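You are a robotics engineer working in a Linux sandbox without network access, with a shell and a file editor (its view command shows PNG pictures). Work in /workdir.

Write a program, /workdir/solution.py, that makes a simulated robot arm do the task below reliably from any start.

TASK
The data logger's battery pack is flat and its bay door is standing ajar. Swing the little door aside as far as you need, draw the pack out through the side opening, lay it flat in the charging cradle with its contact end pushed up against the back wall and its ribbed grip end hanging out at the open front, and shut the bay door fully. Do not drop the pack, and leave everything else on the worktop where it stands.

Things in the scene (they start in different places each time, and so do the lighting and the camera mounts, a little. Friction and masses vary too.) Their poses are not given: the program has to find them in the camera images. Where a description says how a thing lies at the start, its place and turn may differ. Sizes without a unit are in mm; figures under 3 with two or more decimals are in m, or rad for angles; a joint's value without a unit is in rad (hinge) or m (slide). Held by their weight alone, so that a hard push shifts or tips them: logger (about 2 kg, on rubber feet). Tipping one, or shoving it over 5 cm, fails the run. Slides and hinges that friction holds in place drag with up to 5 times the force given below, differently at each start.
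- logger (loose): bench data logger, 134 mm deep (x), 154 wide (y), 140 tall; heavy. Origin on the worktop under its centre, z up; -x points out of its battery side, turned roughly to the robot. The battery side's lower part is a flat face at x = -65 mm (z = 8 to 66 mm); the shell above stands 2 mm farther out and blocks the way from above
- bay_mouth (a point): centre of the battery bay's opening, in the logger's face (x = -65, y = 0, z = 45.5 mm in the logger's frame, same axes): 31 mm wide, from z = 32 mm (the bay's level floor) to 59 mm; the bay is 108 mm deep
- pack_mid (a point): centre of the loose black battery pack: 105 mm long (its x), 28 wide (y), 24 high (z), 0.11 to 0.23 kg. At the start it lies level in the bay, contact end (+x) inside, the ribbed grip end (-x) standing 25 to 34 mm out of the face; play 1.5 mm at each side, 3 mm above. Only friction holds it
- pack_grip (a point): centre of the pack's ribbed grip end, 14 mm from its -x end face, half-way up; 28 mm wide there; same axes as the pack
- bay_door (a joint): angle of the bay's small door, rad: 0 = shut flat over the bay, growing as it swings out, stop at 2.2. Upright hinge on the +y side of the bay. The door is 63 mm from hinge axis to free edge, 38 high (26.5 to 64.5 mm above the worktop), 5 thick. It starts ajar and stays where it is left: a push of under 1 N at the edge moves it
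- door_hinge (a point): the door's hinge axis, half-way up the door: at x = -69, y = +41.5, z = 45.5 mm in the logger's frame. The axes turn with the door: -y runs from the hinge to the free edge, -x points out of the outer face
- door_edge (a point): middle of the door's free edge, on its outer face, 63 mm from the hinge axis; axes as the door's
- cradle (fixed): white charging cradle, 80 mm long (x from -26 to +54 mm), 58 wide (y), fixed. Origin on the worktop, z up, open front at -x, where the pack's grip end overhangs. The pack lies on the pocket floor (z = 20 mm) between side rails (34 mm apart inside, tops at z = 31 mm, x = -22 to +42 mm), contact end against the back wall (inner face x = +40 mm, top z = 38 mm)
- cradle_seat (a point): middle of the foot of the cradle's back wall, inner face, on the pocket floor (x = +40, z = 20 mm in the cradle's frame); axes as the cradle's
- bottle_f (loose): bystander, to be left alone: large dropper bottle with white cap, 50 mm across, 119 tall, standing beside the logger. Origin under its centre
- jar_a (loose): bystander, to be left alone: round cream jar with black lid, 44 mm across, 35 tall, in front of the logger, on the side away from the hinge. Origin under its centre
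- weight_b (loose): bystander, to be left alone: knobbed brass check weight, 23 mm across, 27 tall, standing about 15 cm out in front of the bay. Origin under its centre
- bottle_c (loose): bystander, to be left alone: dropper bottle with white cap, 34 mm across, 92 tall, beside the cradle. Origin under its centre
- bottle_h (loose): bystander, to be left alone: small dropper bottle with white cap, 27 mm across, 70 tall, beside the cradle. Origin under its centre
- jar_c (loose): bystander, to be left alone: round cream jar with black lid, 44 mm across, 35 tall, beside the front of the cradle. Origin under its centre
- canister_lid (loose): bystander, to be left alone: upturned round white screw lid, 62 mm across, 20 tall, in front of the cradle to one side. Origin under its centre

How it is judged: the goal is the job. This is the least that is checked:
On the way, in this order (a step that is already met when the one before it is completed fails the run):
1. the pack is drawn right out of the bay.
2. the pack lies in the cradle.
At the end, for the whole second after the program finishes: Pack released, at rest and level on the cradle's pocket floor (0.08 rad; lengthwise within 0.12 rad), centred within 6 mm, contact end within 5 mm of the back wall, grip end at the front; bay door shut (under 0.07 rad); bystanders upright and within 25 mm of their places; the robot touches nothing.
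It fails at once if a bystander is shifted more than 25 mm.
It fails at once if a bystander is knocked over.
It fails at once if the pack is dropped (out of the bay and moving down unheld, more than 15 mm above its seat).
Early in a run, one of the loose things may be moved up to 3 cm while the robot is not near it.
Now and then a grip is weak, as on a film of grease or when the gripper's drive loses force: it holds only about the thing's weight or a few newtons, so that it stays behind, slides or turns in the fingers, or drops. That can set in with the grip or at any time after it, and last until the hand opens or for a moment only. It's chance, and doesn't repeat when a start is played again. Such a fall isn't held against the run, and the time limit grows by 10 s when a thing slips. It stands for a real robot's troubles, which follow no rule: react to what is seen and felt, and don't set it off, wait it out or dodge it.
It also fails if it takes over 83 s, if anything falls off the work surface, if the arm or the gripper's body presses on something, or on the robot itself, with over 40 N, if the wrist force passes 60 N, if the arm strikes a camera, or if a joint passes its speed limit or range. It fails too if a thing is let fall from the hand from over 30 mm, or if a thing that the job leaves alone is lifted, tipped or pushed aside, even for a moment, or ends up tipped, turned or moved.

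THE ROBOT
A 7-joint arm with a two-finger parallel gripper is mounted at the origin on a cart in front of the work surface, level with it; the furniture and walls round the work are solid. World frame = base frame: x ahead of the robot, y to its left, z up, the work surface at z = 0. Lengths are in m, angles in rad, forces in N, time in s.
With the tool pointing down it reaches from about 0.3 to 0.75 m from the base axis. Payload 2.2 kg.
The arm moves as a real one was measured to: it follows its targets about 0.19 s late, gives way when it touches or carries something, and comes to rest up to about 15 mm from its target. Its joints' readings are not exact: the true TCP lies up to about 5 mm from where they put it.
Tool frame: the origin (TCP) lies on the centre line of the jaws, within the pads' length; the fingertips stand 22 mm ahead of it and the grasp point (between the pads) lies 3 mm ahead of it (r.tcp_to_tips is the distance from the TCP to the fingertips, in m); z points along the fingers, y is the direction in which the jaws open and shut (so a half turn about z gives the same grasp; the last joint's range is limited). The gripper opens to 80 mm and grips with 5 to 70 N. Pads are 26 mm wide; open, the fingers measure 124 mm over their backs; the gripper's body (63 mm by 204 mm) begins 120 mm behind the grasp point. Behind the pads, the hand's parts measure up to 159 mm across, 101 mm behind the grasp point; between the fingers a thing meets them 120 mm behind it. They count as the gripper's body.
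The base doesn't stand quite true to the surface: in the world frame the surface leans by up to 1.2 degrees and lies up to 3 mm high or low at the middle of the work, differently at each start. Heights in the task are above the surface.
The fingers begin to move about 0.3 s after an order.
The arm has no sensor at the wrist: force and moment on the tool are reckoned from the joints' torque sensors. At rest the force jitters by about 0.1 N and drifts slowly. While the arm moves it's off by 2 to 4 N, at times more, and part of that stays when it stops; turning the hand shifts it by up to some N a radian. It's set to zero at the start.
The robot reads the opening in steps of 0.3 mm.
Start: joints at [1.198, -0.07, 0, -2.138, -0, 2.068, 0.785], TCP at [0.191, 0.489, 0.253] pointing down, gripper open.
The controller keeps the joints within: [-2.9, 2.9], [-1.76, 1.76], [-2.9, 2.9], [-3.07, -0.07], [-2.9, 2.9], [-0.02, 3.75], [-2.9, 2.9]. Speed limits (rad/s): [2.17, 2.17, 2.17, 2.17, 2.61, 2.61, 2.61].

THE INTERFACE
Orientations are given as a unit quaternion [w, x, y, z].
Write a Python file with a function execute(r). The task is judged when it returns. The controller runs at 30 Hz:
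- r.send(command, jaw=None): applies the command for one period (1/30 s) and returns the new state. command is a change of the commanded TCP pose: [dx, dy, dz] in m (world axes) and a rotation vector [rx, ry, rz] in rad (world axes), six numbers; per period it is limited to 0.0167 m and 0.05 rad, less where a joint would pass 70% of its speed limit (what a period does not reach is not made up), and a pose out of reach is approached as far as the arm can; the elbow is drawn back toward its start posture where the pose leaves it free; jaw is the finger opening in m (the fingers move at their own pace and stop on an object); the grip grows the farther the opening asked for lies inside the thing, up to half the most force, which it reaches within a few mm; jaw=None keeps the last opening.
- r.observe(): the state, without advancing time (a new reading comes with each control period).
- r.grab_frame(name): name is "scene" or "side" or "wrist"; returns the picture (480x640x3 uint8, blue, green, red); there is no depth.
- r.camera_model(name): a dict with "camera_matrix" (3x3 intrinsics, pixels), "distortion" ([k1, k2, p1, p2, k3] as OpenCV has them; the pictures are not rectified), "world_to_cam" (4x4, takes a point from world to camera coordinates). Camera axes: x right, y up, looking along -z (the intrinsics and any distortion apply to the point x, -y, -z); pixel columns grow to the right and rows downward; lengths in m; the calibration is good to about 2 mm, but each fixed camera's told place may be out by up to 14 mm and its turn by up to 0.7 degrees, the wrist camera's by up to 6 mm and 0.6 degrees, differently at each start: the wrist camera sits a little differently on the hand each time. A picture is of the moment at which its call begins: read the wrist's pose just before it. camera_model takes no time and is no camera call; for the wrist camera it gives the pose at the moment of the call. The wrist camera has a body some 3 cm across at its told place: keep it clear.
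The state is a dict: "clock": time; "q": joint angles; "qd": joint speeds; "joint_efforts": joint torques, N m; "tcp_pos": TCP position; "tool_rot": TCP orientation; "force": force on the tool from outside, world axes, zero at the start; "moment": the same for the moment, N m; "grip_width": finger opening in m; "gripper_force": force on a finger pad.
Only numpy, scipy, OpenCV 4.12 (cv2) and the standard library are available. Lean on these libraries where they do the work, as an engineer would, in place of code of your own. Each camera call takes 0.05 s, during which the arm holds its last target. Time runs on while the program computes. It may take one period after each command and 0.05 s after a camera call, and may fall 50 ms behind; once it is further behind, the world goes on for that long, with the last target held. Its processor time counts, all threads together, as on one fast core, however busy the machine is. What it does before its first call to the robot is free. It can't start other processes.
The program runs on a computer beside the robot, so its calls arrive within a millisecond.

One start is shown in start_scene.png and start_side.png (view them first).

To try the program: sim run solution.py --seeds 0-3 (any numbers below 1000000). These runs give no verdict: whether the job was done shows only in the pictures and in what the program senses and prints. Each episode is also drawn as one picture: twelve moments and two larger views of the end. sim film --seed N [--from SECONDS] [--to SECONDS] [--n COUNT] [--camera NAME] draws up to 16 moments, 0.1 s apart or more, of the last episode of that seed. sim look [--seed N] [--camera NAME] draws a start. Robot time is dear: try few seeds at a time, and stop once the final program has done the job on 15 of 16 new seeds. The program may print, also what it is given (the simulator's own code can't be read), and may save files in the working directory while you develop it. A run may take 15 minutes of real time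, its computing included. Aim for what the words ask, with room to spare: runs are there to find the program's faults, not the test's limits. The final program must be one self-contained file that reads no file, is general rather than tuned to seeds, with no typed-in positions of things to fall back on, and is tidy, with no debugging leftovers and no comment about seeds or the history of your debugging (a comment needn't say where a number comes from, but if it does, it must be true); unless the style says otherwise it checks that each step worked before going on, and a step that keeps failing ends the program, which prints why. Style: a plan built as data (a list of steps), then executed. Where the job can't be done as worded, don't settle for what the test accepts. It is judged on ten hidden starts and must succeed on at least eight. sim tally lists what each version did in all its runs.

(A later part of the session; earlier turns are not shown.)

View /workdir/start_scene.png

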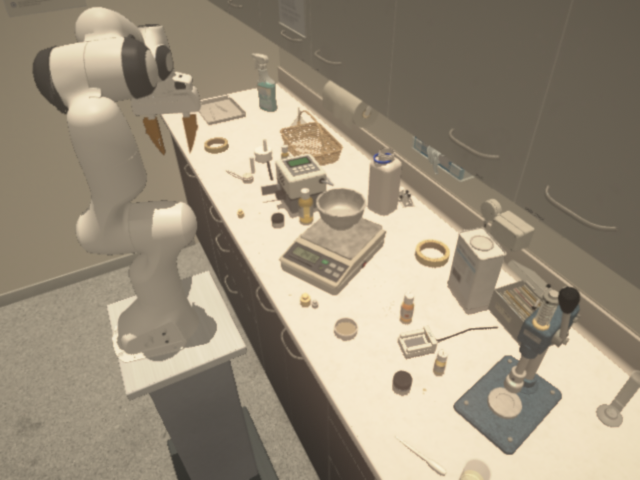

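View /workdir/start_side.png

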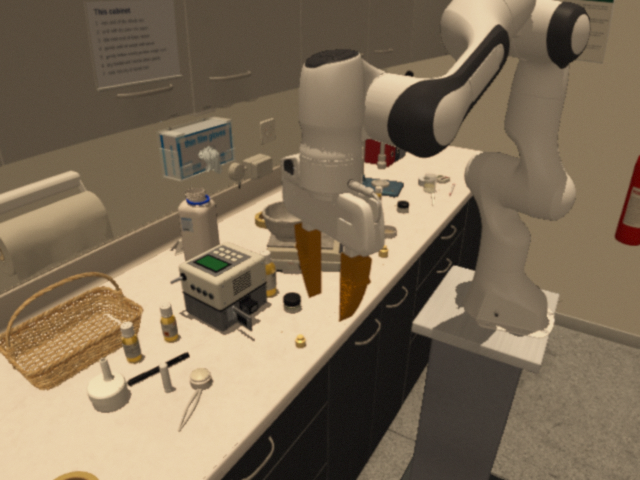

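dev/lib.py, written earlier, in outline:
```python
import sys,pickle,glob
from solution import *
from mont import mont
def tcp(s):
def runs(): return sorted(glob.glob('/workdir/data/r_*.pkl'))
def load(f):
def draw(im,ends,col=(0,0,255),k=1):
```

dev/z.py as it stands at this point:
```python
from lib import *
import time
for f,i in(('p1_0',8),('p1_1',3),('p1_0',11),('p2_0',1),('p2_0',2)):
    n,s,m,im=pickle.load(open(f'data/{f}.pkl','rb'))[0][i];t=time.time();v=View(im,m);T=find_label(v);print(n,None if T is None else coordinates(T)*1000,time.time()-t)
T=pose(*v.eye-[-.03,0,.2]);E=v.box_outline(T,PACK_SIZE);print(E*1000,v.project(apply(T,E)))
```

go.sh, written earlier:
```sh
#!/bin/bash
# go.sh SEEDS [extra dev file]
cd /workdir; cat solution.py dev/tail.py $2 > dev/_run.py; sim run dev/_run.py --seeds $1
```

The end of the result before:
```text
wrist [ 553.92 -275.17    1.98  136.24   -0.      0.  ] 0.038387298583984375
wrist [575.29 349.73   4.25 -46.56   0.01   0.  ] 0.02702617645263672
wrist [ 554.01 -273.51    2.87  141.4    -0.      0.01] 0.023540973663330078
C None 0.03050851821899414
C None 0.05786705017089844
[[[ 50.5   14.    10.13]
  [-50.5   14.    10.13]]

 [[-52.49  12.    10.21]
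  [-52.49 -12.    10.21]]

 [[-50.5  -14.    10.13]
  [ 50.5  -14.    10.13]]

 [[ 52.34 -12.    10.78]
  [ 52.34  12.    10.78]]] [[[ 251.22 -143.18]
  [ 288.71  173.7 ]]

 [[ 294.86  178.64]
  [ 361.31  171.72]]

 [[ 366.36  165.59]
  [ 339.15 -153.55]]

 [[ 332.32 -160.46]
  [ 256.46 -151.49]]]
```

```bash
cd /workdir; dev/go.sh 0; python3 dev/lib.py -1
```

View /workdir/pics/a.png

```text
seed 0: ran (45.2 s)
  peaks (forces smoothed over 0.04 s; joint_speed as a share of its limit): {'wrist_N': 16.25, 'joint_speed': 0.58}
  printed:
    data/r_1799214421.608.pkl
    0.0 calibrate_camera
    0.0 spot_logger
    0.0 find_cradle
    cradle [ 555.04 -274.45   -0.68  133.41    0.01    0.01] [ 557.17 -271.02    0.65  130.71   -0.06   -0.  ] [1. 1. 1. 1.]
    5.8 find_logger
    logger [ 548.44  386.81    6.42 -246.74   -7.52   13.36] 1.0
    10.0 open_door
    door 0.019999999999999997 0.29915100821132085
    door 1.84 0.40833524411679845
    15.4 grip_pack
    pack [-41.25   1.06  44.14  -0.14   0.23   0.03] [1.   1.   0.62 1.   1.  ]
    grip 0.026025 35.02782105009828 [   40.6      0.82    24.95     0.62  -300.71 -3141.31]
    18.1 draw_out
    20.2 lay_pack
    held [ -0.01   0.16   1.09 -13.13  -4.12   0.44] [1. 1. 1.]
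    down True [-3.04  0.91  0.23  3.26 -3.09 -3.87]
    fwd True [  2.91  -0.41  -1.74  -1.31   7.08 -11.94]
    seated [ 2.86 -0.99  1.26  3.49 -1.4   0.28] [1.   1.   0.94 1.  ]
    31.7 find_logger
    logger [ 548.31  387.33    6.92 -246.41   -9.35   15.36] 1.0
    35.0 shut_door
    door 0.0 0.4260621734308626
    shut False [-64.81  -6.58  50.82]
    door 0.0 0.42660820976047004
    door 1.86 0.3300681924168899
seed 0 drawn, picture: /workdir/pics/film_7_0.png
1 run
```

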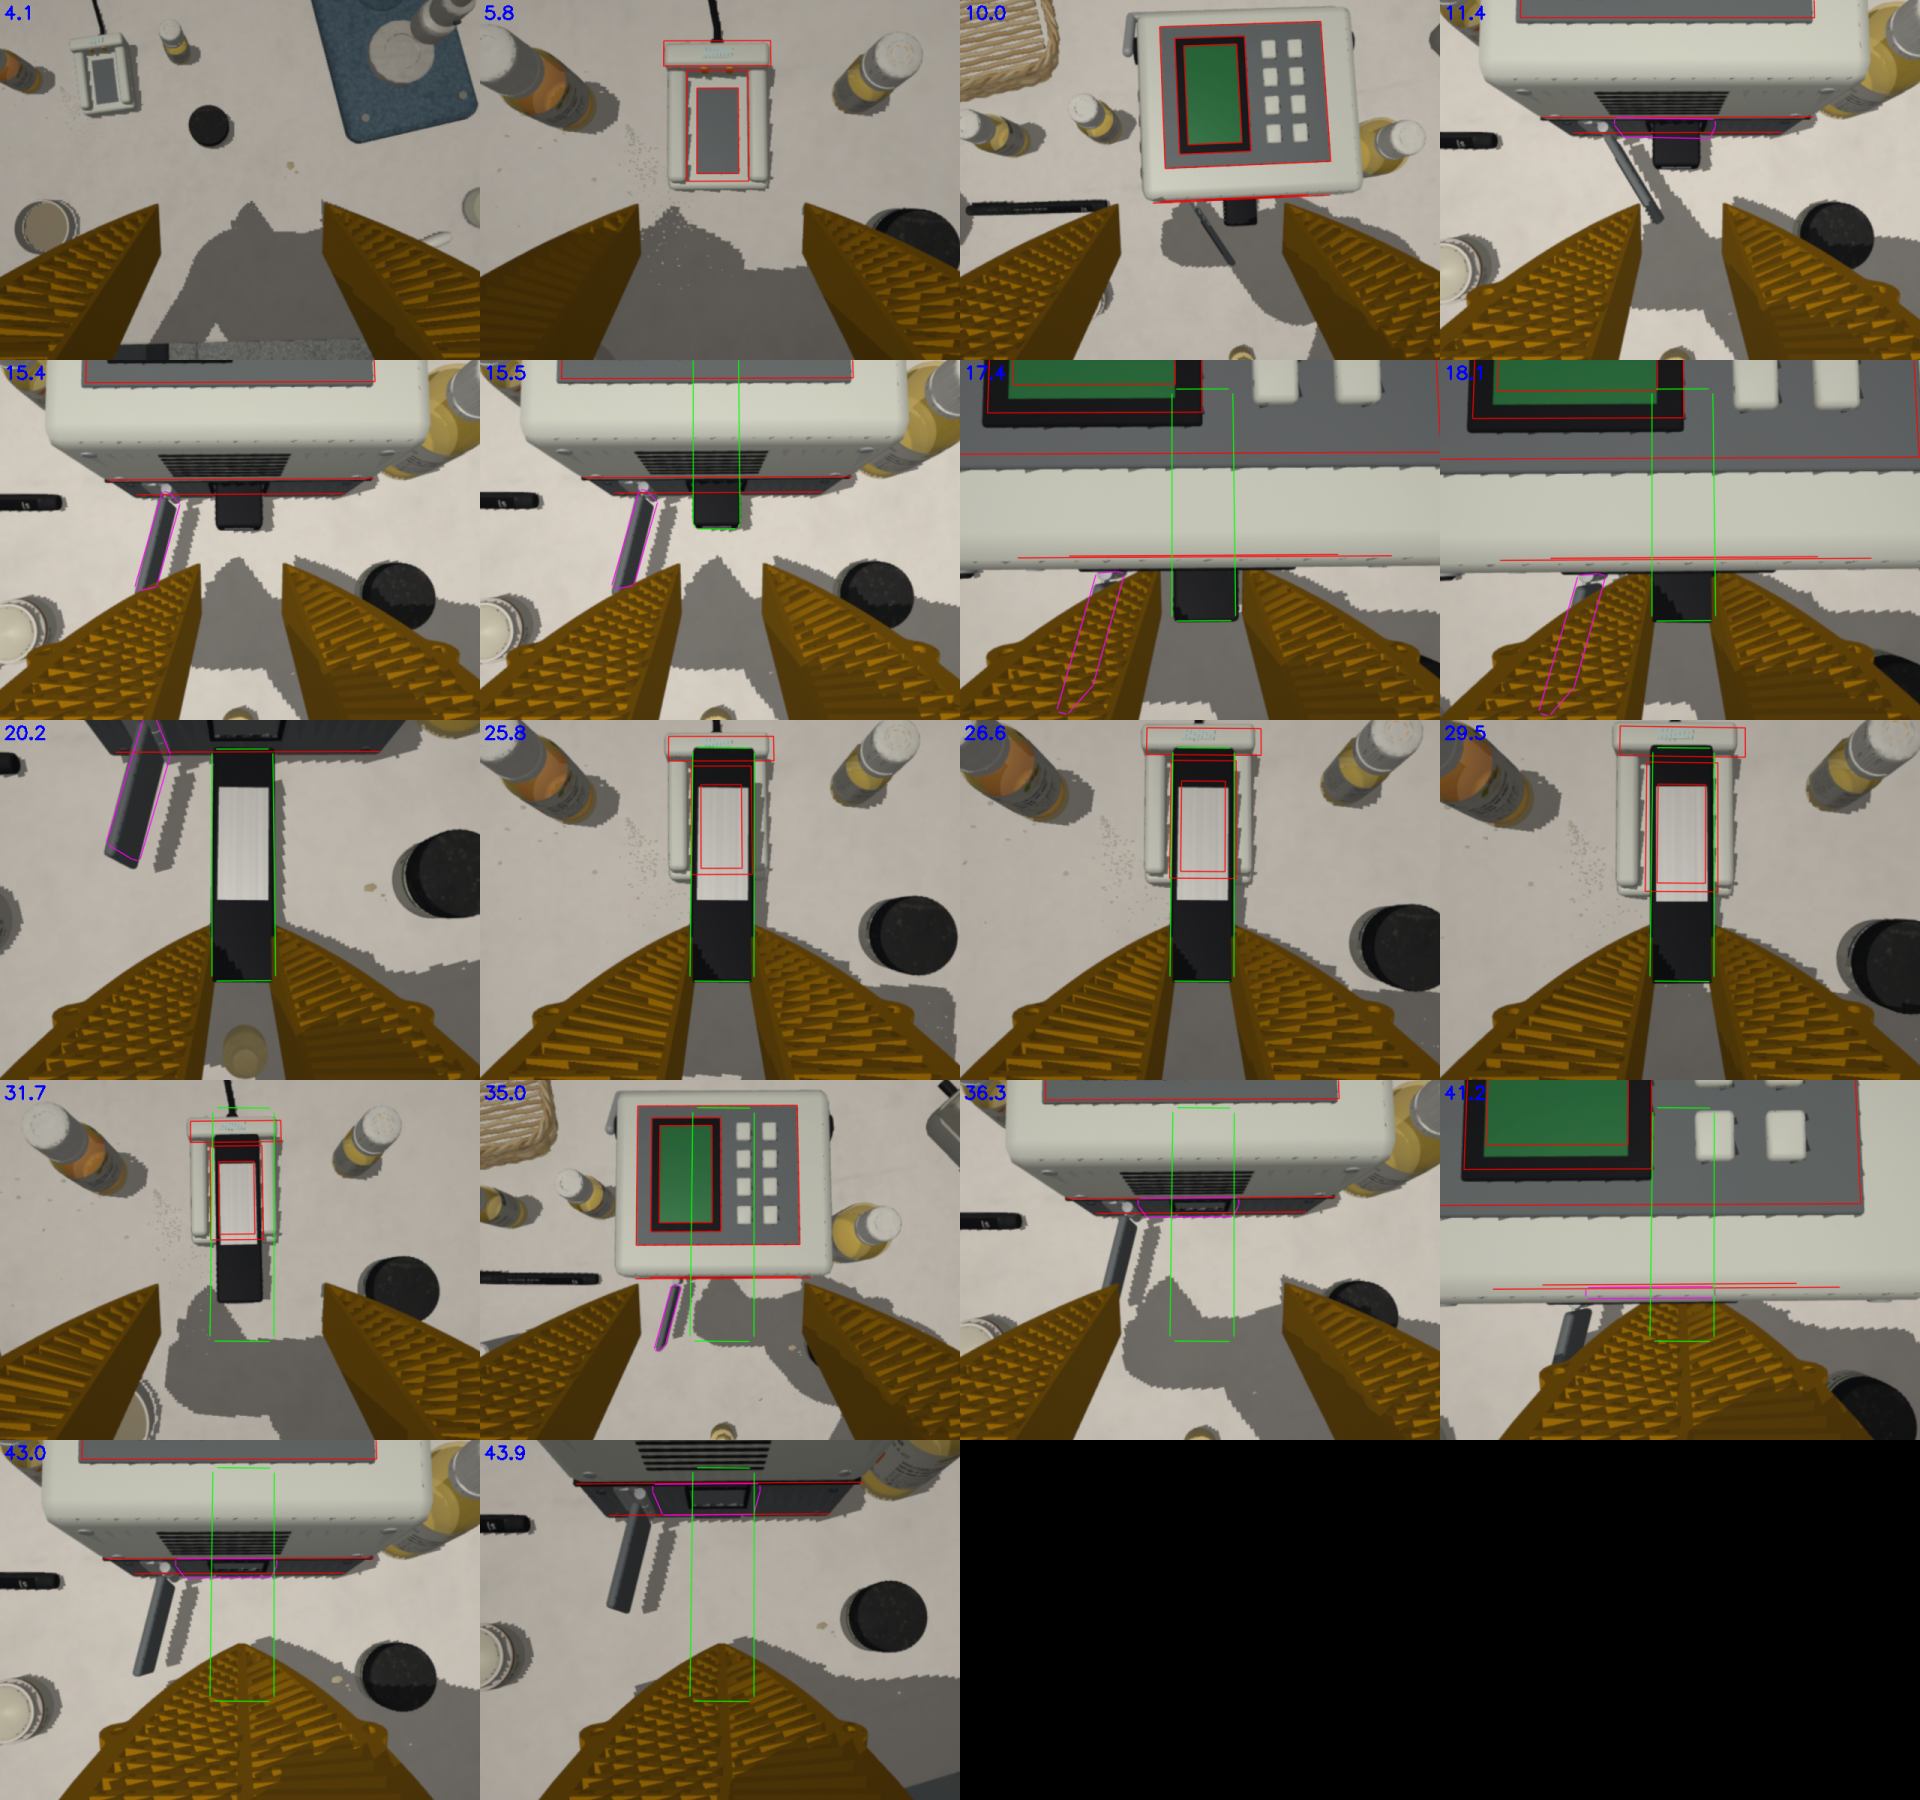

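```bash
cd /workdir; cat > dev/z.py <<'E'
from lib import *
vs,log=load(-1)
for v in vs: print(round(v.s['clock'],1),v.s['q'],v.s['force'],v.s['grip_width'],v.s['gripper_force'])
J=vs[-1].j
def show(a,b,F,st=2):
  for s,t,c,e in log[::st]:
    if a<s['clock']<b:
        R=F[:3,:3].T;print(f"{s['clock']:.2f}",(inv(F)@tcp(s))[:3,3]*1000,R@e[:3]*1000,R@e[3:]*1000,R@s['force'],round(s['grip_width']*1000,1),round(s['gripper_force'],1))
show(16.3,21.5,J['logger']);print();show(25.8,30.2,J['cradle'])
cv2.imwrite('pics/a.png',mont([overlay(vs[i],vs[i+1].j,2)[:600,300:1000] for i in (3,11,12,13,14,10)],3))
E
python3 dev/z.py
```

View /workdir/pics/a.png

```text
0.0 [ 1.2  -0.07 -0.   -2.14 -0.    2.07  0.79] [0. 0. 0.] 0.08050399999999999 0.0
0.1 [ 1.2  -0.07 -0.   -2.14 -0.    2.07  0.79] [ 0.02 -0.01 -0.1 ] 0.08050399999999999 0.0
4.1 [ 0.12 -0.1  -0.98 -2.12  0.18  2.26 -0.18] [ 5.84 -5.27  1.9 ] 0.08015699999999999 0.0
5.8 [-0.19  0.27 -0.34 -2.31  0.68  2.71 -0.45] [ 5.14 -5.29  1.35] 0.08015699999999999 0.0
10.0 [ 0.41  0.24  0.48 -1.86 -0.47  2.14  2.19] [ 4.85 -9.87  2.69] 0.08015699999999999 0.0
11.4 [ 0.62  0.22  0.24 -2.2  -0.55  2.49  2.31] [ 5.54 -9.9   0.09] 0.039904999999999996 0.0
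15.4 [ 0.88  0.21 -0.02 -2.2  -0.46  2.51  2.26] [ 6.35 -9.94  1.94] 0.039904999999999996 0.0
15.5 [ 0.89  0.21 -0.02 -2.21 -0.46  2.51  2.26] [ 5.17 -9.7   2.27] 0.039904999999999996 0.0
17.4 [ 0.89  0.39 -0.12 -2.13 -0.45  2.64  2.21] [  5.83 -10.69   1.37] 0.039904999999999996 0.0
18.1 [ 0.9   0.39 -0.12 -2.13 -0.45  2.64  2.21] [  4.8  -11.83   1.9 ] 0.026025 35.02782105009828
20.2 [ 1.07  0.31 -0.14 -2.25 -0.49  2.64  2.4 ] [ 7.62 -7.22  1.18] 0.026025 34.9517847597599
25.8 [ 1.48 -0.43 -2.12 -2.38 -0.44  2.8   0.34] [ 6.51 -5.56  1.73] 0.026025 34.951506704092026
26.6 [ 1.51 -0.51 -2.16 -2.35 -0.57  2.79  0.41] [ 4.11 -6.89 -0.57] 0.026025 34.95126083493233
29.5 [ 1.52 -0.61 -2.17 -2.3  -0.81  2.77  0.59] [-3.41 -2.88 11.4 ] 0.026025 34.99430224299431
31.7 [ 1.19 -0.6  -1.82 -2.35 -0.74  2.61  0.55] [ 6.7  -6.19  2.59] 0.08015699999999999 0.0
35.0 [ 0.77  0.08  0.05 -2.04 -0.34  2.26  2.05] [ 7.24 -8.95  1.29] 0.08015699999999999 0.0
36.3 [ 0.84  0.21  0.02 -2.2  -0.47  2.51  2.27] [ 7.47 -8.36  3.17] 0.08015699999999999 0.0
41.2 [ 0.9   0.35 -0.13 -2.15 -0.45  2.63  2.19] [ 4.34 -6.64  2.36] 0.000347 0.4095130724124374
43.0 [ 0.98  0.21 -0.12 -2.21 -0.43  2.53  2.24] [ 7.63 -8.3   2.9 ] 0.000347 0.0
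43.9 [ 1.03  0.21 -0.1  -2.25 -0.46  2.54  2.33] [ 5.18 -7.76  2.36] 0.000347 0.0
16.37 [-92.39  -1.87  84.5 ] [-1.12  2.66  2.35] [ 6.52 -0.06  2.44] [ 6.68 -8.07  3.09] 39.9 0.0
16.43 [-93.02  -0.24  85.26] [-0.48  1.03  1.59] [4.85 0.76 0.34] [ 7.24 -8.15  2.54] 39.9 0.0
16.50 [-93.66   1.63  86.46] [ 0.15 -0.84  0.39] [ 2.2   1.49 -1.18] [ 8.34 -7.1   1.81] 39.9 0.0
16.57 [-94.13   2.63  87.36] [ 0.62 -1.84 -0.51] [ 0.22  1.57 -1.45] [ 8.43 -6.99  1.82] 39.9 0.0
16.63 [-93.97   2.49  87.38] [ 0.46 -1.7  -0.52] [ 0.27  1.64 -1.12] [ 7.91 -6.77  1.4 ] 39.9 0.0
16.70 [-92.98   1.51  86.95] [-0.33 -0.72 -1.36] [1.3  1.85 0.79] [ 7.21 -6.36  1.94] 39.9 0.0
16.77 [-91.49   0.36  85.6 ] [-1.33  0.42 -3.37] [1.66 1.95 3.1 ] [ 7.4  -6.25  1.99] 39.9 0.0
16.83 [-90.14  -0.17  82.64] [-1.95  0.94 -5.21] [-0.03  1.43  4.05] [ 8.11 -6.45  2.75] 39.9 0.0
16.90 [-89.4   -0.09  77.77] [-1.86  0.85 -5.97] [-2.2  -0.    3.19] [ 9.84 -7.3   3.47] 39.9 0.0
16.97 [-89.51   0.15  71.29] [-0.88  0.6  -5.27] [-3.29 -2.41  0.77] [ 8.91 -8.42  2.63] 39.9 0.0
17.03 [-90.27   0.1   64.12] [ 0.67  0.63 -3.39] [-2.47 -5.32 -2.31] [ 9.   -7.48  4.07] 39.9 0.0
17.10 [-91.26  -0.3   57.55] [ 2.29  1.03 -0.99] [-0.42 -8.01 -4.26] [ 9.25 -6.63  3.42] 39.9 0.0
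17.17 [-92.01  -1.2   52.8 ] [3.39 1.93 1.38] [ 3.   -9.84 -4.13] [ 8.38 -6.92  2.69] 39.9 0.0
17.23 [-91.98  -2.01  50.69] [3.42 2.73 3.16] [ 6.14 -9.97 -2.63] [ 8.18 -7.05  2.42] 39.9 0.0
17.30 [-90.94  -1.65  51.24] [2.38 2.37 2.61] [ 5.46 -7.98 -1.39] [ 7.9  -7.49  2.12] 39.9 0.0
17.37 [-89.04   0.09  53.21] [0.47 0.63 0.64] [ 2.08 -4.56 -0.74] [ 8.41 -8.57  1.42] 39.9 0.0
17.48 [-86.85   2.95  56.02] [-1.72 -2.22 -2.17] [-3.07 -0.19 -0.68] [  7.49 -10.45   1.16] 39.9 0.5
17.55 [-87.31   3.28  56.04] [-1.26 -2.56 -2.19] [-3.09 -0.14 -1.61] [  7.82 -10.59   0.53] 39.9 0.1
17.62 [-87.66   3.51  56.03] [-0.91 -2.79 -2.18] [-3.08 -0.17 -2.28] [  7.75 -10.6   -0.12] 39.9 0.0
17.68 [-87.75   3.57  56.03] [-0.82 -2.85 -2.18] [-3.07 -0.17 -2.47] [  7.66 -10.64  -0.23] 39.9 0.0
17.75 [-87.6    3.49  56.05] [-0.97 -2.76 -2.2 ] [-3.04 -0.05 -2.25] [  7.44 -10.21   0.01] 39.9 0.0
17.82 [-87.33   3.31  56.07] [-1.24 -2.59 -2.22] [-2.91  0.2  -1.85] [ 7.27 -9.82  0.41] 36.8 0.0
17.88 [-87.14   3.18  56.09] [-1.43 -2.46 -2.24] [-2.76  0.45 -1.6 ] [  6.39 -11.83   1.28] 30.9 2.2
17.95 [-87.09   1.43  55.39] [-1.48 -0.71 -1.54] [ 0.53 -0.04 -0.23] [  5.92 -10.12   5.4 ] 26.0 35.0
18.02 [-87.07   1.53  55.61] [-1.5  -0.8  -1.76] [ 0.39  0.35 -0.42] [  7.7  -10.43   1.89] 26.0 35.0
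18.13 [-87.06   1.53  55.64] [-1.5  -0.81 -1.79] [ 0.57  0.71 -0.6 ] [  7.98 -10.09   1.24] 26.0 35.0
18.20 [-87.07   1.53  55.65] [-1.5 -0.8 -1.8] [ 0.66  0.85 -0.67] [ 8.07 -9.98  0.86] 26.0 35.0
18.27 [-87.1    1.55  55.66] [-1.47 -0.82 -1.82] [ 0.81  1.08 -0.87] [  8.39 -10.31   0.8 ] 26.0 35.0
18.33 [-87.18   1.57  55.68] [-1.73 -0.84 -1.83] [ 1.13  1.56 -1.26] [  9.06 -10.56   0.29] 26.0 35.0
18.40 [-87.49   1.62  55.63] [-2.42 -0.89 -1.76] [ 1.68  2.07 -1.96] [  9.54 -11.32   1.12] 26.0 34.9
18.47 [-87.86   1.68  55.58] [-3.66 -0.95 -1.68] [ 2.08  2.74 -1.98] [ 10.2  -11.95   2.15] 26.0 34.9
18.53 [-88.39   1.77  55.52] [-5.29 -1.04 -1.59] [ 2.3   3.45 -1.31] [ 10.86 -12.49   3.44] 26.0 34.9
18.60 [-89.42   1.86  55.51] [-6.92 -1.13 -1.52] [ 2.33  3.9  -0.44] [ 11.31 -12.69   3.07] 26.0 34.9
18.67 [-91.39   1.98  55.49] [-8.07 -1.26 -1.45] [2.18 3.8  0.44] [ 11.08 -12.44   2.71] 26.0 34.9
18.73 [-94.33   2.15  55.47] [-8.66 -1.42 -1.37] [1.87 3.2  1.3 ] [ 10.6  -12.67   2.53] 26.0 34.9
18.80 [-98.05   2.34  55.46] [-8.81 -1.61 -1.28] [1.5  2.47 1.96] [ 10.89 -12.08   2.9 ] 26.0 34.9
18.87 [-102.35    2.56   55.43] [-8.69 -1.82 -1.18] [1.21 2.   2.38] [ 11.73 -12.72   2.96] 26.0 34.9
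18.93 [-107.03    2.79   55.38] [-8.43 -2.05 -1.05] [0.9  1.69 2.74] [ 12.82 -12.48   2.86] 26.0 34.9
19.00 [-112.      3.04   55.33] [-8.09 -2.3  -0.91] [0.54 1.4  3.01] [ 12.28 -12.94   2.66] 26.0 34.9
19.07 [-117.14    3.3    55.26] [-7.73 -2.56 -0.75] [0.11 1.12 3.24] [ 12.75 -12.73   2.76] 26.0 34.9
19.13 [-122.41    3.56   55.18] [-7.35 -2.82 -0.59] [-0.35  0.81  3.36] [ 12.54 -11.2    2.84] 26.0 34.9
19.20 [-127.72    3.81   55.1 ] [-6.97 -3.06 -0.42] [-0.84  0.48  3.41] [ 11.06 -10.15   2.95] 26.0 35.0
19.27 [-133.03    4.04   55.01] [-6.6  -3.3  -0.24] [-1.34  0.16  3.37] [11.35 -9.86  2.65] 26.0 35.0
19.33 [-138.27    4.27   54.92] [-6.24 -3.52 -0.06] [-1.85 -0.15  3.23] [ 10.16 -10.5    2.31] 26.0 35.0
19.40 [-143.39    4.48   54.82] [-5.9  -3.74  0.12] [-2.35 -0.45  3.  ] [ 10.14 -10.78   1.54] 26.0 35.0
19.47 [-148.33    4.66   54.71] [-5.59 -3.91  0.32] [-2.81 -0.74  2.71] [10.78 -9.61  2.35] 26.0 35.0
19.53 [-153.03    4.82   54.61] [-5.32 -4.07  0.5 ] [-3.28 -1.    2.36] [11.5  -8.61  3.01] 26.0 35.0
19.60 [-157.49    4.95   54.49] [-5.04 -4.2   0.7 ] [-3.69 -1.28  1.96] [11.6  -7.42  2.87] 26.0 35.0
19.67 [-161.61    5.03   54.36] [-4.79 -4.27  0.89] [-3.97 -1.55  1.58] [10.8  -7.01  3.78] 26.0 35.0
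19.73 [-165.41    5.1    54.24] [-4.52 -4.34  1.08] [-4.04 -1.81  1.14] [10.77 -7.21  4.17] 26.0 35.0
19.80 [-168.91    5.21   54.1 ] [-4.13 -4.45  1.27] [-4.16 -2.23  0.66] [10.3  -5.83  1.28] 26.0 34.9
19.87 [-172.66    5.4    53.32] [-3.05 -4.64  2.11] [-3.23 -3.38 -1.52] [ 9.43 -6.54  0.76] 26.0 35.0
19.93 [-176.07    5.53   52.32] [-1.79 -4.77  3.14] [-2.2  -4.48 -2.76] [ 9.32 -6.27  1.24] 26.0 35.0
20.00 [-178.63    5.54   51.52] [-0.85 -4.78  3.97] [-1.47 -5.33 -3.1 ] [ 9.11 -5.91  1.53] 26.0 35.0
20.07 [-180.01    5.41   51.06] [-0.46 -4.65  4.44] [-1.11 -5.72 -2.71] [ 9.46 -5.18  1.4 ] 26.0 35.0
20.13 [-180.53    4.66   51.18] [-0.29 -3.9   4.34] [-1.04 -4.69 -1.6 ] [ 9.07 -5.01  1.28] 26.0 35.0
20.25 [-180.55    2.87   52.75] [-0.26 -2.11  2.77] [-1.81 -2.99 -0.63] [ 8.75 -5.45  0.26] 26.0 35.0
20.32 [-180.45    2.1    53.98] [-0.36 -1.34  1.54] [-2.55 -2.55 -0.35] [ 8.95 -5.59  0.4 ] 26.0 35.0
20.38 [-180.37    1.18   55.16] [-0.44 -0.42  0.35] [-1.2  -2.08  0.82] [ 8.64 -6.65 -0.24] 26.0 35.0
20.45 [-179.94    0.65   56.87] [-0.86  0.14  0.4 ] [ 0.17 -0.93  2.35] [ 9.18 -6.36 -1.19] 26.0 35.0
20.52 [-179.44    0.34   59.89] [-1.31  0.53  2.32] [1.07 0.89 4.03] [ 9.49 -6.6  -1.63] 26.0 35.0
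20.58 [-178.96    0.07   65.1 ] [-1.72  0.91  4.72] [2.51 3.41 4.48] [ 9.88 -6.07 -1.76] 26.0 35.0
20.65 [-178.76   -0.15   73.15] [-1.83  1.28  6.44] [4.22 4.6  4.97] [10.37 -6.85 -3.02] 26.0 35.0
20.72 [-178.61    0.05   84.43] [-1.87  1.25  6.59] [5.53 4.92 5.6 ] [ 9.76 -6.03 -2.54] 26.0 35.0
20.78 [-178.29    1.06   98.73] [-2.07  0.44  4.86] [5.06 5.52 5.87] [ 7.71 -6.48 -1.13] 26.0 35.0
20.85 [-177.84    2.75  115.07] [-2.4  -1.05  1.73] [2.23 6.79 5.48] [ 8.63 -7.76 -0.03] 26.0 35.0
20.92 [-177.52    4.42  131.88] [-2.6  -2.51 -1.75] [-1.69  8.3   4.52] [ 7.33 -7.33 -2.32] 26.0 35.0
20.98 [-177.64    5.25  147.48] [-2.35 -3.15 -4.4 ] [-4.75  9.24  3.37] [ 7.69 -6.91  0.52] 26.0 35.0
21.05 [-178.23    5.05  160.71] [-1.65 -2.76 -5.58] [-6.11  9.27  2.4 ] [ 7.62 -7.26  0.05] 26.0 35.0
21.12 [-179.      4.17  171.17] [-0.78 -1.71 -5.37] [-6.15  8.59  1.88] [ 7.98 -7.24  0.49] 26.0 35.0
21.18 [-179.56    3.15  178.96] [-0.14 -0.56 -4.41] [-5.77  7.75  1.84] [ 7.52 -7.1   1.14] 26.0 35.0
21.25 [-179.68    2.31  184.21] [ 0.04  0.38 -3.32] [-5.4   7.13  2.12] [ 8.05 -6.77  2.18] 26.0 35.0
21.32 [-179.32    2.03  186.59] [-0.29  0.71 -2.28] [-6.46  6.78  1.57] [ 6.73 -5.21  1.24] 26.0 35.0
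21.38 [-178.06    1.51  186.98] [-1.38  0.86 -2.22] [-6.07  6.97  0.85] [ 6.69 -5.93  1.46] 26.0 35.0
21.45 [-175.81    0.08  186.76] [-2.38 -0.58 -1.97] [-3.54  6.9   0.45] [ 6.05 -4.29  0.86] 26.0 35.0

25.90 [-67.87   1.8   74.36] [ 1.2  -1.01 -0.55] [ 1.82 -3.91 -2.52] [ 5.4  -6.61  1.11] 26.0 35.0
25.97 [-67.22   1.97  74.29] [ 0.55 -1.18 -0.48] [ 1.43 -2.84 -2.26] [ 5.24 -6.7   1.62] 26.0 35.0
26.03 [-66.3    1.31  74.5 ] [-0.31 -0.53 -1.14] [ 2.67 -1.49 -0.16] [ 5.2  -6.12  2.27] 26.0 35.0
26.10 [-65.51   0.44  74.33] [-0.71  0.19 -3.96] [4.75 0.24 2.25] [ 5.54 -5.96  2.9 ] 26.0 35.0
26.17 [-65.79  -0.64  72.48] [ 0.14  1.06 -6.63] [6.69 0.04 4.03] [ 5.52 -6.38  2.5 ] 26.0 35.0
26.23 [-66.78  -1.42  68.77] [ 1.72  1.62 -7.43] [ 6.96 -2.2   4.42] [ 4.96 -6.78  1.71] 26.0 35.0
26.30 [-67.65  -1.13  64.23] [ 2.97  1.18 -5.87] [ 4.5  -4.65  2.1 ] [ 4.9  -7.03  0.04] 26.0 35.0
26.37 [-67.69   0.12  60.28] [ 3.07 -0.09 -2.37] [-0.59 -5.65 -0.66] [ 4.19 -7.62  0.  ] 26.0 35.0
26.43 [-66.74   1.55  57.84] [ 2.12 -1.52  0.07] [-5.96 -4.35 -1.76] [ 3.21 -8.13  0.36] 26.0 35.0
26.50 [-65.4    2.26  56.92] [ 0.78 -2.22  0.99] [-9.05 -2.03 -1.45] [ 3.1  -7.59  0.59] 26.0 35.0
26.57 [-64.48   1.61  57.05] [-0.14 -1.57  0.86] [-8.14 -0.49 -0.52] [ 2.94 -7.55  0.04] 26.0 35.0
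26.63 [-63.84   0.22  57.87] [-0.78 -0.18  0.04] [-4.2   0.27 -0.05] [ 3.18 -7.36 -0.57] 26.0 35.0
26.75 [-63.34  -1.03  58.58] [-1.28  1.07 -0.68] [ 0.93  0.39 -0.65] [ 3.22 -7.38 -0.78] 26.0 35.0
26.82 [-63.36  -1.09  58.56] [-1.25  1.13 -0.66] [ 2.4  -0.11 -0.84] [ 3.14 -7.43 -0.67] 26.0 35.0
26.88 [-63.32  -0.84  58.24] [-1.3   0.87 -0.71] [ 2.68 -0.51  0.41] [ 2.74 -7.88 -0.48] 26.0 35.0
26.95 [-63.41  -0.23  57.24] [-1.21  0.27 -2.19] [ 2.11 -1.12  1.18] [ 3.54 -7.37 -0.02] 26.0 35.0
27.02 [-64.32   0.26  55.01] [-0.3  -0.22 -3.51] [ 1.29 -3.31  1.15] [ 4.58 -7.37  0.63] 26.0 35.0
27.08 [-65.94   0.73  51.63] [ 1.32 -0.69 -3.34] [ 0.31 -6.97 -1.02] [ 5.17 -7.38 -0.31] 26.0 35.0
27.15 [-67.31   1.31  48.28] [ 2.69 -1.27 -1.37] [-1.29 -9.22 -4.01] [ 5.57 -7.46 -0.5 ] 26.0 35.0
27.22 [-67.51   1.65  46.01] [ 2.89 -1.62  0.9 ] [-3.52 -7.59 -3.74] [ 5.19 -6.06 -0.41] 26.0 35.0
27.28 [-66.67   1.54  45.13] [ 2.06 -1.51  1.77] [-5.54 -4.03 -0.89] [ 5.84 -6.29 -0.86] 26.0 35.0
27.35 [-65.51   0.79  45.33] [ 0.89 -0.75  1.58] [-5.9  -1.44  2.04] [ 5.48 -6.12 -1.45] 26.0 35.0
27.42 [-64.78  -0.31  45.95] [0.16 0.35 0.96] [-3.39 -0.11  1.61] [ 5.54 -4.78 -0.58] 26.0 35.0
27.48 [-64.46  -0.25  46.18] [-0.16  0.28  0.73] [-0.8  -0.08 -1.85] [ 5.45 -5.93 -0.47] 26.0 35.0
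27.55 [-64.23  -0.16  46.34] [-0.39  0.2   0.57] [ 0.69 -0.13 -2.65] [ 5.5  -5.61 -0.58] 26.0 35.0
27.62 [-64.2   -0.19  46.34] [-0.42  0.22  0.57] [ 1.64 -0.48 -1.2 ] [ 5.14 -5.6  -0.44] 26.0 35.0
27.68 [-64.17  -0.01  46.1 ] [-0.44  0.05  0.31] [ 2.56 -0.9  -0.31] [ 5.03 -6.04 -0.78] 26.0 35.0
27.75 [-64.07   0.4   45.63] [-0.55 -0.36 -0.22] [ 3.09 -1.08 -0.8 ] [ 5.08 -6.32 -0.37] 26.0 35.0
27.82 [-63.81   0.91  45.01] [-0.8  -0.87 -0.6 ] [ 3.35 -0.88 -2.52] [ 4.77 -6.41 -0.24] 26.0 35.0
27.88 [-63.43   1.37  44.36] [-1.19 -1.33 -0.95] [ 3.23 -0.3  -4.07] [ 4.61 -5.85  0.07] 26.0 35.0
27.95 [-62.94   1.59  43.77] [-1.67 -1.56 -1.36] [ 2.87  0.58 -4.39] [ 3.98 -6.19  1.19] 26.0 35.0
28.02 [-62.39   1.37  43.43] [-2.23 -1.33 -2.02] [ 2.99  1.69 -3.84] [ 3.76 -5.78  1.72] 26.0 35.0
28.08 [-61.88   1.    43.17] [-2.74 -0.96 -2.76] [ 3.55  2.71 -3.37] [ 3.91 -5.82  2.13] 26.0 35.0
28.15 [-61.57   0.71  42.77] [-3.05 -0.67 -3.36] [ 4.15  3.35 -3.19] [ 3.89 -5.42  2.23] 26.0 35.0
28.22 [-61.52   0.58  42.15] [-3.09 -0.54 -3.74] [ 4.52  3.55 -3.28] [ 3.57 -5.49  2.71] 26.0 35.0
28.28 [-61.5    0.4   41.74] [-3.12 -0.36 -4.33] [ 5.06  3.84 -4.3 ] [ 2.97 -4.56  6.27] 26.0 35.0
28.35 [-61.23   0.06  41.83] [-3.39 -0.03 -4.42] [ 6.42  4.26 -4.94] [ 3.82 -4.85  5.02] 26.0 35.0
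28.42 [-61.1   -0.01  41.78] [-3.52  0.05 -4.37] [ 7.01  4.35 -4.24] [ 3.34 -4.77  5.77] 26.0 35.0
28.48 [-60.96  -0.16  41.79] [-3.66  0.2  -4.38] [ 6.88  4.54 -1.49] [ 3.7  -4.44  5.61] 26.0 35.0
28.55 [-60.79  -0.19  41.7 ] [-3.32  0.23 -4.29] [ 7.05  4.75 -0.54] [ 2.63 -4.41  6.61] 26.0 35.0
28.62 [-60.59  -0.28  41.62] [-2.53  0.31 -4.22] [ 8.08  5.03 -1.4 ] [ 2.67 -3.7   6.98] 26.0 35.0
28.68 [-60.32  -0.29  41.5 ] [-1.8   0.33 -4.1 ] [ 8.72  5.44 -1.91] [ 2.53 -3.29  7.54] 26.0 35.0
28.75 [-59.78  -0.24  41.5 ] [-1.33  0.28 -4.09] [ 8.53  6.36 -0.91] [ 2.61 -3.34  7.39] 26.0 35.0
28.82 [-59.18  -0.22  41.47] [-0.94  0.26 -4.06] [8.04 7.   0.27] [ 2.1  -2.95  7.23] 26.0 35.0
28.88 [-58.51  -0.23  41.47] [-0.61  0.26 -4.06] [7.84 7.09 0.38] [ 1.81 -3.21  7.33] 26.0 35.0
28.95 [-57.77  -0.24  41.51] [-0.35  0.27 -4.1 ] [7.72 6.87 0.26] [ 2.03 -3.48  7.43] 26.0 35.0
29.02 [-57.    -0.24  41.53] [-0.12  0.28 -4.12] [7.49 6.64 0.34] [ 1.95 -3.43  7.3 ] 26.0 35.0
29.08 [-56.19  -0.24  41.55] [ 0.07  0.28 -4.15] [7.29 6.59 0.39] [ 1.84 -3.73  7.1 ] 26.0 35.0
29.15 [-55.92  -0.25  41.44] [ 0.8   0.29 -4.03] [7.24 4.71 0.75] [-1.57 -2.77 11.41] 26.0 35.0
29.22 [-55.88  -0.24  41.49] [ 1.76  0.28 -4.08] [7.92 2.23 1.29] [-0.3  -3.47  8.53] 26.0 35.0
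29.28 [-55.82  -0.22  41.48] [ 2.7   0.26 -4.07] [8.72 0.13 1.45] [-1.49 -3.06  9.89] 26.0 35.0
29.35 [-55.77  -0.21  41.48] [ 3.65  0.24 -4.07] [ 9.72 -1.93  1.36] [-2.06 -2.84 10.62] 26.0 35.0
29.42 [-55.71  -0.18  41.49] [ 4.59  0.22 -4.08] [10.65 -3.97  1.28] [-2.63 -2.74 10.74] 26.0 35.0
29.48 [-55.66  -0.19  41.49] [ 5.54  0.22 -4.08] [11.52 -6.05  1.28] [-3.21 -2.62 11.12] 26.0 35.0
29.60 [-55.56  -0.18  41.5 ] [ 6.44  0.21 -4.09] [12.94 -9.64  1.26] [-4.8  -2.11 11.71] 26.0 35.0
29.67 [-55.47  -0.17  41.53] [ 7.36  0.21 -4.13] [ 13.8  -11.13   0.8 ] [-5.33 -2.   11.52] 26.0 35.0
29.73 [-55.39  -0.17  41.55] [ 8.27  0.2  -4.14] [ 15.72 -11.67  -1.81] [-6.37 -1.51 12.48] 26.0 35.0
29.80 [-55.38  -0.15  41.55] [ 8.26  0.19 -4.14] [ 17.14 -12.03  -2.66] [-6.46 -1.29 12.44] 26.0 35.0
29.87 [-55.39  -0.13  41.55] [ 8.27  0.16 -4.14] [ 17.55 -12.48  -1.78] [-5.99 -1.62 12.  ] 26.0 35.0
29.93 [-54.89  -0.21  41.41] [ 7.78  0.24 -4.  ] [ 17.53 -11.69  -1.84] [ 3.77 -5.19  1.7 ] 29.5 0.0
30.00 [-52.36  -0.84  41.48] [ 5.24  0.87 -4.07] [15.83 -6.28 -1.94] [ 4.39 -5.37  1.5 ] 35.0 0.0
30.07 [-49.66  -1.66  41.27] [ 2.55  1.69 -3.86] [12.65  0.08 -1.93] [ 5.04 -6.75  1.9 ] 41.6 0.0
30.13 [-47.72  -2.14  40.55] [ 0.6   2.17 -3.14] [ 8.5   5.07 -1.22] [ 4.78 -6.11  2.71] 47.5 0.0
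```

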